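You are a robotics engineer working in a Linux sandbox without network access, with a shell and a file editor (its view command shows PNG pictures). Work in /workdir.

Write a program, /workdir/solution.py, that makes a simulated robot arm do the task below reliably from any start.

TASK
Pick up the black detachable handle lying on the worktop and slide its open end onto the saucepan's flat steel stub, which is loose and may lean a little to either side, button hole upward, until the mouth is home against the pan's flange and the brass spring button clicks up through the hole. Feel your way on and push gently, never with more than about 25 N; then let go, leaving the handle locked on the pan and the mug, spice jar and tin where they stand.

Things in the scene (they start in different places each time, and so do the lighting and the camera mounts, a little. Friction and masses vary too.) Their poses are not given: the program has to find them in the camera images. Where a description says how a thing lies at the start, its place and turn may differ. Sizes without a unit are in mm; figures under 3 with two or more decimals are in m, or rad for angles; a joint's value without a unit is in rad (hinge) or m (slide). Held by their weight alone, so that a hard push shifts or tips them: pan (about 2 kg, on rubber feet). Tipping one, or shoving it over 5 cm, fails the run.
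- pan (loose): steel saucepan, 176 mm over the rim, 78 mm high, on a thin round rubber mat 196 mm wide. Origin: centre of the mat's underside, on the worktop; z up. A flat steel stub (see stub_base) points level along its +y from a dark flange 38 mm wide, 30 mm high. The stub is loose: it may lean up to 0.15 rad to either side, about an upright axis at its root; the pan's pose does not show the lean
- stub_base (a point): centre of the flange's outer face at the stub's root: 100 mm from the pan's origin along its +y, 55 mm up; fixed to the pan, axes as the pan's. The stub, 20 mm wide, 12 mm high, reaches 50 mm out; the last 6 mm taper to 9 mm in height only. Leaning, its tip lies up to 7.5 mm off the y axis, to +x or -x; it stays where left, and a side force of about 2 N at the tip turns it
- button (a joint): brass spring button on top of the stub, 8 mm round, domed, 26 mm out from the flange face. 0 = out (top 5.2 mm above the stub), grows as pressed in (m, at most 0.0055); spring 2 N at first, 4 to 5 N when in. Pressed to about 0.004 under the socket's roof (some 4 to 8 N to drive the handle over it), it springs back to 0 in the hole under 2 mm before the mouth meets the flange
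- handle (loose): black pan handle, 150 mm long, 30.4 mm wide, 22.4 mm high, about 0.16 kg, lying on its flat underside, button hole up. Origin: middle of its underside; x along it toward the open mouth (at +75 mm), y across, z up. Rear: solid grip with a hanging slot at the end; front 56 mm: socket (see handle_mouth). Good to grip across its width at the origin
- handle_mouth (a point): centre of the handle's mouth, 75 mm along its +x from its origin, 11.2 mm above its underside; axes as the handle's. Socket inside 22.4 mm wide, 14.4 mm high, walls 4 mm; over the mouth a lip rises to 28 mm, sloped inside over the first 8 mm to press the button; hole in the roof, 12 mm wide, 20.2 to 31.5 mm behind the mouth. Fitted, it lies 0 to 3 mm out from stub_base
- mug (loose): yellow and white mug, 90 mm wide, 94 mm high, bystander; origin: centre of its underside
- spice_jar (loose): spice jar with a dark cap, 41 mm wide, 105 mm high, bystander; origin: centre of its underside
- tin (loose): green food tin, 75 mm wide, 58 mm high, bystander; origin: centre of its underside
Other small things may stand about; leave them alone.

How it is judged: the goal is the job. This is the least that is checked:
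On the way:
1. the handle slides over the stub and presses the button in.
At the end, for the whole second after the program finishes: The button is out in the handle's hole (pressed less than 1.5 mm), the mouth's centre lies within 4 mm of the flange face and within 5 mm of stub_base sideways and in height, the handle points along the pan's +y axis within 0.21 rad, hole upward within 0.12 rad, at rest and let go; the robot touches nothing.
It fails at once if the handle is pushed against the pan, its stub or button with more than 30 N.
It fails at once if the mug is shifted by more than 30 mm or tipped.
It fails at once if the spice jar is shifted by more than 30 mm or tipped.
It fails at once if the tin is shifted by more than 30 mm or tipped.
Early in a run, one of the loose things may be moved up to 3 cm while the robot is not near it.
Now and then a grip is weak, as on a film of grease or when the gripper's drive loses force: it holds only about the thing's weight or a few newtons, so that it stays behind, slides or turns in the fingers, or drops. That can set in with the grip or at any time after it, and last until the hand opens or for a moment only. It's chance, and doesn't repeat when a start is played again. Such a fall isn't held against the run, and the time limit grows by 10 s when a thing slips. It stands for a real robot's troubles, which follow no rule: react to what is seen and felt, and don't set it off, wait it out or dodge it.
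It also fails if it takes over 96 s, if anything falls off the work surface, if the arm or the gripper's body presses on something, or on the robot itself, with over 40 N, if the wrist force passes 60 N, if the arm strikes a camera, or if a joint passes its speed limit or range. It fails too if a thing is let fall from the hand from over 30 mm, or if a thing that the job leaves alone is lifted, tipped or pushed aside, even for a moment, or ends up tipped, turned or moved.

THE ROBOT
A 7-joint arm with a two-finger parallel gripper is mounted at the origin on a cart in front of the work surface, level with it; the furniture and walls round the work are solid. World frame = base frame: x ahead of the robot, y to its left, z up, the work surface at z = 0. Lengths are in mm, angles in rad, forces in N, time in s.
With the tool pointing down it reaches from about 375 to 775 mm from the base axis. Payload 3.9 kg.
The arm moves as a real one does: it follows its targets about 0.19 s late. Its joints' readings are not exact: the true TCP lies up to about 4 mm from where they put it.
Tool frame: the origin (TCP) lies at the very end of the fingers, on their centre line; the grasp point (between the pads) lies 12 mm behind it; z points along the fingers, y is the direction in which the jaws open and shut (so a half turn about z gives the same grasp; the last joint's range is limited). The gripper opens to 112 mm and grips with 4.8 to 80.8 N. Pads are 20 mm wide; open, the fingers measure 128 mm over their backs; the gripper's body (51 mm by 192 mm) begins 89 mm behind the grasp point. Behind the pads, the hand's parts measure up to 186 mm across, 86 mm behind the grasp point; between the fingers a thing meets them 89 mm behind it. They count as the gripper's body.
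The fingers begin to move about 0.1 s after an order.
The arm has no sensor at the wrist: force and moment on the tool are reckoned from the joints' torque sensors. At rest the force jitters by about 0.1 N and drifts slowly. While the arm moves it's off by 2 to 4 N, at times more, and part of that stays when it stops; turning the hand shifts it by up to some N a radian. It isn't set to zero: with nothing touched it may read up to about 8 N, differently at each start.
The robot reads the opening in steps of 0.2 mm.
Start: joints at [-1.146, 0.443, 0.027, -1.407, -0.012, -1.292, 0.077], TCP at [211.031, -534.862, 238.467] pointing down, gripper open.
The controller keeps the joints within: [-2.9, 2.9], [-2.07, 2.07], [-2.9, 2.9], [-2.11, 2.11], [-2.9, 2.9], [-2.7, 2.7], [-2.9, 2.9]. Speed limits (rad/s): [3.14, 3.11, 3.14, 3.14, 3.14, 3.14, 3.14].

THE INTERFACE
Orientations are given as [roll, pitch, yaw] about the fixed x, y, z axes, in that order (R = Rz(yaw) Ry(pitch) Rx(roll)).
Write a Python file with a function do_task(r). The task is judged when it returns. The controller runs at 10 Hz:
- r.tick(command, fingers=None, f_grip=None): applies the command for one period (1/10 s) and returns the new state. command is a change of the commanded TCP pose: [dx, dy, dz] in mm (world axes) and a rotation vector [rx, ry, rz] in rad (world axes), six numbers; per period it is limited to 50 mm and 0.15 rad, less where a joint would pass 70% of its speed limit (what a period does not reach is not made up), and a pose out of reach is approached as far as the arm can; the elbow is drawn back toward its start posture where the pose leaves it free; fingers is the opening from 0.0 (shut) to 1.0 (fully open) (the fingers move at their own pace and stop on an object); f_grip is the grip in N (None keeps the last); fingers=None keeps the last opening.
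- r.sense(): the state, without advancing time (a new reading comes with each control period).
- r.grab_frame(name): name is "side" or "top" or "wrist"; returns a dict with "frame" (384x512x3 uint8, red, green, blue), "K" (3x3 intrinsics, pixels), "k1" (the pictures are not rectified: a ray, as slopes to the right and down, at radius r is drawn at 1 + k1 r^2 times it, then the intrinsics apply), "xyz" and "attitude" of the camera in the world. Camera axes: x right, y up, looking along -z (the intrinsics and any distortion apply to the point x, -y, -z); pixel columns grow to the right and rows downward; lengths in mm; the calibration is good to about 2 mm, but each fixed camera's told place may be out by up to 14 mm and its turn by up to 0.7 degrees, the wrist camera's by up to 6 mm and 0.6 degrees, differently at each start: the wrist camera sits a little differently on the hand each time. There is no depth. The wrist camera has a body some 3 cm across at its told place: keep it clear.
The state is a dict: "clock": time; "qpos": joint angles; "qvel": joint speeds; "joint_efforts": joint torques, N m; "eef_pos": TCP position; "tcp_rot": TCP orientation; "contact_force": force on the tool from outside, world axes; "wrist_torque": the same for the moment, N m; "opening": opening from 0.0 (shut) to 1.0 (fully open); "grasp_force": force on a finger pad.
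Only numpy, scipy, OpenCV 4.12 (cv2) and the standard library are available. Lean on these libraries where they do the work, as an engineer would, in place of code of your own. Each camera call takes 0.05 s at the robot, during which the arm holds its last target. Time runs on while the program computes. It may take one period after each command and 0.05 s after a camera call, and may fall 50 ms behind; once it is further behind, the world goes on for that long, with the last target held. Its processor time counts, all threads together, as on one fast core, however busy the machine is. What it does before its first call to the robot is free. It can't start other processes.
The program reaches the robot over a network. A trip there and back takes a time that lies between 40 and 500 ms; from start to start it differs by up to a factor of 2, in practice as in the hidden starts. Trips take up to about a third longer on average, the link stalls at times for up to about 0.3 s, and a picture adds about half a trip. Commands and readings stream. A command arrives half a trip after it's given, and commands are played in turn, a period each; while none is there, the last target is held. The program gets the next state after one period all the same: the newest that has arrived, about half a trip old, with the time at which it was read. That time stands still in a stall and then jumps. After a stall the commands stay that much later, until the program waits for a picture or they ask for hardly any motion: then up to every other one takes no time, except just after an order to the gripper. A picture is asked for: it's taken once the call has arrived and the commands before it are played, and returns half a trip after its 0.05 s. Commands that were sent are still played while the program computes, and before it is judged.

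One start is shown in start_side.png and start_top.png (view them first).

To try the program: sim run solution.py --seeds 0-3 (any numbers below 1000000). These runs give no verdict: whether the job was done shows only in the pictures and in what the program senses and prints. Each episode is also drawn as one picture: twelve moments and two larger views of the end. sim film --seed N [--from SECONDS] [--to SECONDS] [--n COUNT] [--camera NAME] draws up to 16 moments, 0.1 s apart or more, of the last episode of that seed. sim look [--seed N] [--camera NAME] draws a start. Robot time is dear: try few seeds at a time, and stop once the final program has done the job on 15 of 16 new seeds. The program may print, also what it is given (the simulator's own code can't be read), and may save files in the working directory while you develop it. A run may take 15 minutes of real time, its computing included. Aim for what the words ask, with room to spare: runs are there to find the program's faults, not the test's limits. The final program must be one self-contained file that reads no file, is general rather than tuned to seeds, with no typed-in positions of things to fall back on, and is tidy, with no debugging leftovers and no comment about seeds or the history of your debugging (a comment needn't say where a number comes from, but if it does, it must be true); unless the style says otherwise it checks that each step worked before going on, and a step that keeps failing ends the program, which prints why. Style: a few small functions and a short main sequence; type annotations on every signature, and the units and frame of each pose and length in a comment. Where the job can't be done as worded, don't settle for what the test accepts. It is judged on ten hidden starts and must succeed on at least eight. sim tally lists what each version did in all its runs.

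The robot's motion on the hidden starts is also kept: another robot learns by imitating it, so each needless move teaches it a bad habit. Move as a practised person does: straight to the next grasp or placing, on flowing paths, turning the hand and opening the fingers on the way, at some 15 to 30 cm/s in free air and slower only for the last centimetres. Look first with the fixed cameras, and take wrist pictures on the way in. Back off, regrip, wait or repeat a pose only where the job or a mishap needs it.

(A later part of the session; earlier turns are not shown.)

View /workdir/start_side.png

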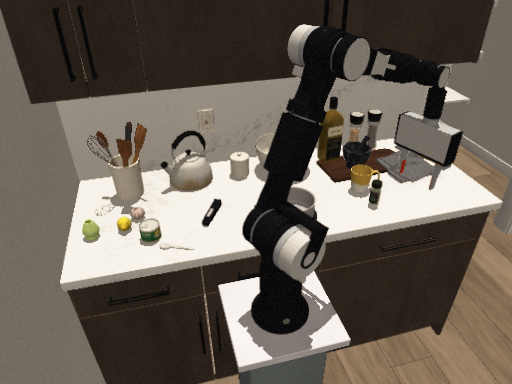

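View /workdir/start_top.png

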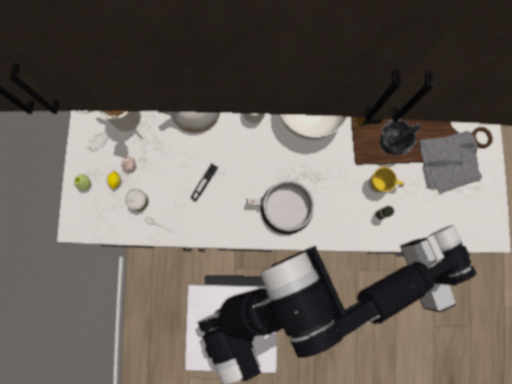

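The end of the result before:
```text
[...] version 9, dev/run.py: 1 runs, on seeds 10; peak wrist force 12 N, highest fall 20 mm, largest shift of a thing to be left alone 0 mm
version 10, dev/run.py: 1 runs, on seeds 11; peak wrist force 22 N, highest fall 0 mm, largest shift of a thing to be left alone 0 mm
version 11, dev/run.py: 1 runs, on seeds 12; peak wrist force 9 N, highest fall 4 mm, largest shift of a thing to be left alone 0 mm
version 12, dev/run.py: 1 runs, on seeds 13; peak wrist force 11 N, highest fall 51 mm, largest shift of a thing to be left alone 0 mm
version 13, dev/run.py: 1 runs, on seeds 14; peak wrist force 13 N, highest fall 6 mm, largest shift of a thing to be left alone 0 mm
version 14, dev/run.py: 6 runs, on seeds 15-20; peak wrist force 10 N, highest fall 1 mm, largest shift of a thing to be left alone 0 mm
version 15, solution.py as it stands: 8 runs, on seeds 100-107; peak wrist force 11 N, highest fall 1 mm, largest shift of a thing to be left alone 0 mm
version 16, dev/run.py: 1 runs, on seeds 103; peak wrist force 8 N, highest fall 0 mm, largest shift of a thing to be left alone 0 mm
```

```bash
cd /workdir && sed -n 296,535p dev/src.py
```

```bash
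cd /workdir && grep -E "line|push" dev/last.txt | head -40; grep -n "push" dev/all.txt | wc -l
```

```text
    dark = np.minimum(cv2.filter2D(shade, -1, dome), cv2.filter2D(shade, -1, steel)) - cv2.filter2D(shade, -1, collar)
    _, score, _, (col, row) = cv2.minMaxLoc(colour + dark)
    pose, share = fit_outline(pic, COLLAR, np.r_[grid[row, col, :2], STUB_TOP, 0, 0], [2, 2, 0, 0, 0], (1.5,))
    print('  button', pose[:3], round(score, 2), round(share, 2))  # DEV
    return pose[:3] if score > 0.35 and share > 0.3 else None


def stub_direction(pic: Picture, button: Array, guess: float, span: float) -> float:
    """The stub's yaw (world) within `span` of `guess`: roughly by its long edges, then finely by its dark tip."""
    yaws = guess + np.arange(-span, span, 0.01)
    along, across = np.arange(-23.0, 23.5), np.array([-10.8, -9.2, 9.2, 10.8])
    spots = (along[:, None] + 1j * across).ravel() * np.exp(1j * yaws)[:, None]
    points = button + np.dstack([spots.real, spots.imag, np.zeros(spots.shape)])
    shade = np.log(colours_at(pic, points) + 6).reshape(len(yaws), len(along), 4, 3)
    outward = gaussian_filter1d(shade[:, :, [0, 3]] - shade[:, :, [1, 2]], 1.0, axis=1)
    edge = np.tanh(np.linalg.norm(outward, axis=3) / 0.4).sum(2)
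    tip = np.tanh(outward.mean(3) / 0.4).sum(2) * (along > STUB_LENGTH - STUB_TAPER - BUTTON_OUT)
    visible = in_view(pic, project(pic, points)).reshape(len(yaws), len(along), 4).all((0, 2))
    score = (edge + 2 * tip) @ (np.abs(along) * visible)
    rough = np.r_[button, yaws[gaussian_filter1d(score, 1.5).argmax()], 0.0]
    return float(fit_outline(pic, TIP, rough, [0, 0, 0, 0.01, 0], (2.0,))[0][3])


def stub_at(button: Array, yaw: float, axis: float) -> Stub:
    """The stub that has its button at a point (mm, world)."""
    return Stub(np.r_[(button - BUTTON_OUT * heading(yaw))[:2], STUB_Z], yaw, axis)


def find_stub(pic: Picture, button_guess: Array, axis_guess: float, slack: float) -> Stub | None:
    """The stub and the pan's axis, from a wrist picture that shows the button within `slack` mm of a guess (world)."""
    button = find_button(pic, button_guess, slack)
    if button is None:
        return None
    root, yaw, _ = stub_at(button, stub_direction(pic, button, axis_guess, slack / (ROOT_OUT + BUTTON_OUT)), axis_guess)
    arc = round_outline(MAT_RADIUS, yaw + np.radians(np.r_[-66:-14:1.5, 15:67:1.5]))
    centre, _ = search_outline(pic, arc, np.r_[(root - 55 * heading(yaw))[:2], 1.0], (120, 120), 2.0, np.zeros(1),
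                               lambda grid: np.abs(np.linalg.norm((grid - root)[..., :2], axis=2) - ROOT_OUT) < 4)
    centre, share = fit_outline(pic, arc, centre, [5, 5, 0, 0, 0], (5.0, 2.5))
    axis = nearest_angle(bearing(root - centre[:3]), yaw)
    print('  stub', root, round(yaw, 3), round(axis, 3), round(share, 2), np.linalg.norm((root - centre[:3])[:2]).round(1))  # DEV
    return Stub(root, yaw, axis) if share > 0.3 and abs(yaw - axis) < MAX_LEAN + 0.06 else None


def find_handle(pic: Picture, near: Array) -> Array | None:
    """The pose (world) of the handle lying hole upward on the worktop, from a wrist picture."""
    yaws = np.radians(np.arange(0, 360, 7.5))
    pose, score = search_outline(pic, LYING_HANDLE, np.r_[near[:2], 0.0], (160, 160), 3.0, yaws)
    pose, share = fit_outline(pic, LYING_HANDLE, pose, [5, 5, 2, 0.1, 0], (7.0, 4.0, 2.5))
    inlay_seen = find_edges(pic, INLAY, pose, 1.5)[2].mean()
    print('  handle', pose, round(score, 2), round(share, 2), round(inlay_seen, 2))  # DEV
    lying = score > 0.4 and share > 0.35 and inlay_seen > 0.5 and abs(pose[2]) < 12
    return pose * [1, 1, 0, 1, 0] if lying else None


def survey_scene(top: Picture) -> tuple[Array, Array]:
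    """Rough poses (world) of the handle and of the pan's centre, from the top camera."""
    centre, half = np.array([np.mean(REACH) - 30, 0.0, 0.0]), (270.0, 700.0)
    handle, handle_score = search_outline(top, LYING_HANDLE, centre, half, 4.0, np.radians(np.arange(0, 360, 10)))
    pan, pan_score = search_outline(top, MAT, centre, half, 4.0, np.zeros(1))
    print('  top', handle, round(handle_score, 2), pan, round(pan_score, 2))  # DEV
    if min(handle_score, pan_score) < 0.4:
        raise Failure("the top camera does not show both the handle and the pan")
    handle[3] = nearest_angle(handle[3], bearing(handle))
    return handle, pan


# ---------------------------------------------------------------- the arm

class Arm:
    """The robot, its commanded hand pose (world) and its wrist camera's place in the hand frame."""

    def __init__(self, r: Any) -> None:
        self.r = r
        self.state = r.sense()
        self.target = np.r_[self.state["eef_pos"], self.state["tcp_rot"][[2, 1]]]
        pic = r.grab_frame("wrist")
        to_hand = (Rotation.from_euler("xyz", self.state["tcp_rot"]) * Rotation.from_euler("x", np.pi)).inv()
        self.told_mount = to_hand.apply(pic["xyz"] - self.state["eef_pos"])
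        self.mount_turn = to_hand * Rotation.from_euler("xyz", pic["attitude"])
        self.mount = self.told_mount
        # The gripper's body, whose edge is a black band, fills the bottom of every wrist picture.
        self.clear_rows = 280 + int(gaussian_filter1d(pic["frame"].mean((1, 2)), 4.0)[280:].argmin()) - 13
        self.calibrate(pic)

    def calibrate(self, pic: Picture) -> None:
        """Correct the camera's place so that the ends of the open red pads appear where they are."""
        middle = PAD_TIP * [1, 0, 1]
        view, grid = plan_view(self.in_hand(pic), middle, (30, 76), 0.4)
        redness = (view[..., 0] - view[..., 1]) / (view[..., 0] + view[..., 1] + 10)
        red = redness > max(0.25, np.percentile(redness[np.abs(grid[..., 1]) < 40], 90) + 0.08)
        pads = [grid[red & (side * grid[..., 1] > 40)] for side in (1, -1)]
        if min(map(len, pads)) < 500:
            return
        left, right = (pad[pad[:, 0] > np.percentile(pad[:, 0], 99) - 15].mean(0) for pad in pads)
        mount = middle + 2 * PAD_TIP[1] / (left - right)[1] * (self.told_mount - (left + right) / 2)
        print('  mount', mount - self.told_mount, self.clear_rows, [len(p) for p in pads])  # DEV
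        if np.linalg.norm(mount - self.told_mount) < 14:
            self.mount = mount

    @property
    def pose(self) -> Array:
        """The hand pose (world) as last read."""
        _, pitch, yaw = self.state["tcp_rot"]
        return np.r_[self.state["eef_pos"], nearest_angle(yaw, self.target[3]), pitch]

    @property
    def opening(self) -> float:
        """Between the pads, in mm."""
        return self.state["opening"] * FULL_OPENING

    @property
    def empty(self) -> bool:
        """Whether the fingers have shut on nothing."""
        return self.opening < EMPTY

    @property
    def firm(self) -> bool:
        """Whether the fingers hold something with about the force ordered."""
        return not self.empty and self.state["grasp_force"] > GRIP / 2

    def look(self) -> Picture:
        """A wrist picture, cut off at the gripper's body, with the corrected camera pose (world)."""
        pic = self.r.grab_frame("wrist")
        self.state = self.r.sense()
        hand = Rotation.from_euler("xyz", pic["attitude"]) * self.mount_turn.inv()
        xyz = pic["xyz"] + hand.apply(self.mount - self.told_mount)
        return {**pic, "frame": pic["frame"][:self.clear_rows], "xyz": xyz}

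    def in_hand(self, pic: Picture) -> Picture:
        """The same picture with its camera pose in the hand frame."""
        return {**pic, "xyz": self.mount, "attitude": self.mount_turn.as_euler("xyz")}

    def step(self, target: Array, opening: float | None = None, grip: float | None = None) -> None:
        """One period toward a hand pose (world), with the fingers' opening in mm and the grip in N."""
        spin = (turn(target) * turn(self.target).inv()).as_rotvec()
        fingers = None if opening is None else opening / FULL_OPENING
        self.state = self.r.tick([*(target - self.target)[:3], *spin], fingers=fingers, f_grip=grip)
        self.target = target.copy()

    def resync(self) -> None:
        """At rest, take the reading as the target if the controller has cut a command short."""
        if (np.abs(self.pose - self.target) > [2.5, 2.5, 2.5, 0.015, 0.015]).any():
            self.target = self.pose

    def hold(self, periods: int, opening: float | None = None, grip: float | None = None) -> None:
        """Keep the target for some periods, with the fingers' opening in mm and the grip in N."""
        for _ in range(periods):
            self.step(self.target, opening, grip)

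    def glide(self, *legs: Leg, opening: float | None = None, carrying: bool = False) -> None:
        """Move through the legs with eased ends and rounded corners."""
        path = [self.target]
        for pose, speed in legs:
            change = pose - path[-1]
            seconds = max(np.linalg.norm(change[:3]) / speed, np.abs(change[3:]).max() / TURN_RATE, PERIOD)
            path += list(np.linspace(path[-1], pose, int(np.ceil(seconds / PERIOD)) + 1)[1:])
        window = np.hanning(7)[1:-1]
        moves = np.array([np.convolve(part, window / window.sum()) for part in np.diff(path, axis=0).T]).T
        for move in moves:
            self.step(self.target + move, opening)
            if carrying and self.empty:
                for share in (0.6, 0.25):
                    self.step(self.target + share * move, OPEN_WIDE)
                raise Slip("the handle left the fingers")


def raised(pose: Array, z: float) -> Array:
    """The upright hand pose (world) over `pose` with the TCP at height z (mm), held back from the cupboards."""
    return np.r_[min(pose[0], HIGH_X_LIMIT) if z > LOW_Z else pose[0], pose[1], z, pose[3], 0.0]


def route(start: Array, goal: Array) -> list[Leg]:
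    """Fast legs between two hand poses (world), changing height behind the cupboards' edge."""
    low, high = sorted((start, goal), key=lambda pose: pose[2])
    if high[2] <= LOW_Z or low[0] <= HIGH_X_LIMIT + 15:
        return [(goal, FAST)]
    via = low + 0.35 * (high - low)
    via[[0, 2]] = HIGH_X_LIMIT + 15, LOW_Z
    return [(via, FAST), (goal, FAST)]


# ---------------------------------------------------------------- the steps

def survey_stub(arm: Arm, button: Array, axis: float, yaw: float, aside: float, opening: float | None) -> Stub:
    """Measure the stub from over its roughly known button (world), the hand at `yaw` and `aside` mm to the left."""
    for z, slack in ((SURVEY_Z, 60.0), (SURVEY_Z + 60, 130.0)):
        hand = hand_for(np.r_[button, yaw, 0.0], np.array([arm.mount[0] - 12, -aside, 0, 0, 0]))
        arm.glide(*route(arm.target, raised(hand, z)), opening=opening, carrying=opening is None)
        arm.hold(1)
        stub = find_stub(arm.look(), button, axis, slack)
        if stub is not None:
            return stub
    raise Failure("the wrist camera cannot make out the pan's stub")


def locate_handle(arm: Arm, guess: Array) -> Array:
    """Come over a guess of the handle's pose and return its measured pose (both world)."""
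    for z in (HOVER_Z, SURVEY_Z):
        behind = compose(guess, np.array([-18.0, 0, 0, 0, 0]))  # centres the handle in the picture
        arm.glide(*route(arm.target, raised(behind, z)), opening=OPEN_WIDE)
        arm.hold(1)  # the arm lags its targets, and a turning hand blurs the picture
        handle = find_handle(arm.look(), guess)
        if handle is not None:
            handle[3] = nearest_angle(handle[3], arm.target[3])
            if abs(handle[3] - bearing(handle)) > np.pi + 0.2:
                handle[3] = nearest_angle(handle[3], bearing(handle))
            return handle
    raise Failure("the handle is not to be seen lying hole upward")


def measure_hold(arm: Arm, pic: Picture, guess: Array, reaches: tuple[float, ...]) -> Array | None:
    """The handle's pose in the hand frame, if it is seen within the first of `reaches` (pixels) of `guess`."""
    held, share = fit_outline(arm.in_hand(pic), HELD_HANDLE, guess, [5, 3, 3, 0.05, 0.03], reaches)
    print('  held', held, round(share, 2), place(held, MOUTH))  # DEV
    return held if share > 0.5 else None


def close_on(arm: Arm, handle: Array) -> tuple[Array, Array]:
    """Grip the handle lying at `handle` (world) between the fingers.

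    Returns its pose in the hand frame twice: with height and pitch as reckoned, and as the camera sees it.
    """
    for _ in range(TRIES):
        arm.hold(4, 0.0, GRIP)
        pic = arm.look()
        for _ in range(6):
            if not (arm.empty or arm.state["grasp_force"] > 1):
                arm.hold(1)
        if not arm.firm:
            arm.hold(2)
        rough, _ = search_outline(arm.in_hand(pic), HELD_HANDLE, -GRASP[:3], (100, 30), 1.5, np.zeros(1),
                                  lambda grid: np.linalg.norm(grid[..., :2], axis=2) < 20)
        seen = measure_hold(arm, pic, rough, (6.0, 3.5, 2.0))
        if arm.empty or seen is None:
            raise Slip("the fingers did not close on the handle")
        if arm.firm:
            print('  resid', arm.pose - arm.target)  # DEV
            arm.resync()
            depth = turn(arm.pose).inv().apply(place(handle, seen[:3] * [-1, 0, 0]) - arm.pose[:3])[2]
            return np.r_[seen[:2], depth, seen[3], handle[4] - arm.pose[4]], seen
```

```text
       line 13.07 [-0.231 -1.244] [ 0.  -0.5]
       push 13.07 54.0 [53.635  0.231  1.244] [0. 0. 0.] [ 0.  -0.5]
       push 13.14 52.5 [53.66   0.178  0.751] [-0.119 -0.439  0.277] [ 0.  -0.5]
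       push 13.24 51.0 [53.768  0.149  0.254] [-0.088 -0.062 -0.232] [ 0.  -0.5]
       push 13.34 49.8 [53.721  0.158 -0.11 ] [-0.378 -0.22   0.208] [ 0.  -0.5]
       push 13.45 49.7 [53.006 -0.105 -0.509] [-0.083 -1.007  0.716] [ 0.  -0.5]
       push 13.56 49.0 [51.904 -0.6   -0.933] [ 0.183 -0.662  1.322] [ 0.  -0.5]
       push 13.64 47.9 [50.723 -1.191 -1.08 ] [ 0.498 -0.856  0.673] [ 0.  -0.5]
       push 13.76 46.7 [49.894 -1.668 -1.335] [ 0.117 -0.78   0.982] [ 0.  -0.5]
       push 13.86 45.9 [49.554 -1.998 -1.719] [-0.861 -0.718  1.248] [ 0.  -0.5]
       push 13.96 45.6 [48.893 -2.491 -2.084] [-2.112 -0.687  0.589] [ 0.  -0.5]
       push 14.06 44.9 [47.691 -2.529 -2.133] [-2.211 -1.417  0.132] [ 0.  -0.5]
       push 14.15 43.7 [46.443 -2.238 -2.057] [-2.193 -2.338 -0.476] [ 0.  -0.5]
       push 14.25 42.4 [46.063 -1.758 -1.712] [-2.86  -2.922 -1.003] [ 0.  -0.5]
       push 14.32 42.1 [44.575 -0.729 -1.045] [-0.539 -1.76   0.424] [ 0.  -0.5]
       push 14.46 40.6 [42.517  0.158 -0.253] [-0.513 -2.031  0.532] [ 0.  -0.5]
       push 14.56 39.1 [41.831  0.153 -0.257] [ 0.406 -1.48   0.768] [ 0.  -0.5]
       push 14.66 37.6 [41.157  0.168 -0.206] [ 0.437 -1.258  0.811] [ 0.  -0.5]
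       push 14.76 36.1 [40.1    0.232 -0.101] [-0.016 -1.455  0.245] [ 0.  -0.5]
       push 14.84 34.6 [38.973  0.245  0.003] [ 0.308 -1.143  0.097] [ 0.  -0.5]
       push 14.96 33.1 [37.171  0.358  0.182] [ 0.804 -1.222 -0.068] [ 0.  -0.5]
       push 15.06 31.6 [35.529  0.591  0.359] [ 1.067 -1.484 -0.259] [ 0.  -0.5]
       push 15.15 30.1 [34.012  0.644  0.513] [ 0.851 -2.015  0.006] [ 0.  -0.5]
       push 15.26 28.6 [32.699  0.375  0.542] [ 0.367 -2.493 -0.589] [ 0.  -0.5]
       push 15.36 27.1 [31.463  0.175  0.534] [ 0.214 -2.687 -1.12 ] [ 0.  -0.5]
       push 15.45 25.6 [30.239 -0.023  0.488] [ 0.29  -3.953 -0.405] [ 0.  -0.5]
       push 15.55 24.2 [28.846 -0.219  0.397] [ 0.037 -4.014 -0.183] [ 0.  -0.5]
       push 15.66 22.8 [27.246 -0.355  0.273] [-0.048 -3.033  0.512] [-0.  -0.5]
       push 15.75 21.3 [25.914 -0.347  0.135] [ 0.245 -2.11   0.763] [-0.  -0.5]
       push 15.84 19.9 [24.598 -0.458 -0.043] [ 0.724 -1.797 -0.244] [-0.  -0.5]
       push 15.96 18.6 [23.03  -0.682 -0.387] [ 1.283 -2.471  0.364] [-0.  -0.5]
       push 16.06 17.1 [21.708 -0.703 -0.376] [ 0.456 -2.845  0.462] [-0.  -0.5]
       push 16.15 15.7 [20.533 -0.623 -0.163] [-0.438 -2.536  0.537] [-0.  -0.5]
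       push 16.26 14.5 [19.217 -0.617 -0.026] [-0.539 -2.363  1.104] [-0.  -0.5]
       push 16.36 13.2 [18.234 -0.615 -0.097] [-1.016 -3.188  0.91 ] [-0.  -0.5]
       push 16.46 12.2 [17.072 -0.74  -0.111] [-1.684 -2.72   1.245] [-0.  -0.5]
       push 16.56 11.1 [15.733 -0.639 -0.106] [-2.742 -3.771  0.994] [-0.  -0.5]
       push 16.66 9.7 [14.157 -0.431 -0.026] [-1.925 -3.894  1.843] [-0.  -0.5]
       push 16.76 8.2 [12.657 -0.261  0.06 ] [-1.657 -3.583  1.619] [-0.  -0.5]
       push 16.86 6.7 [11.016 -0.156  0.182] [-0.847 -4.484  0.672] [-0.  -0.5]
1285
```

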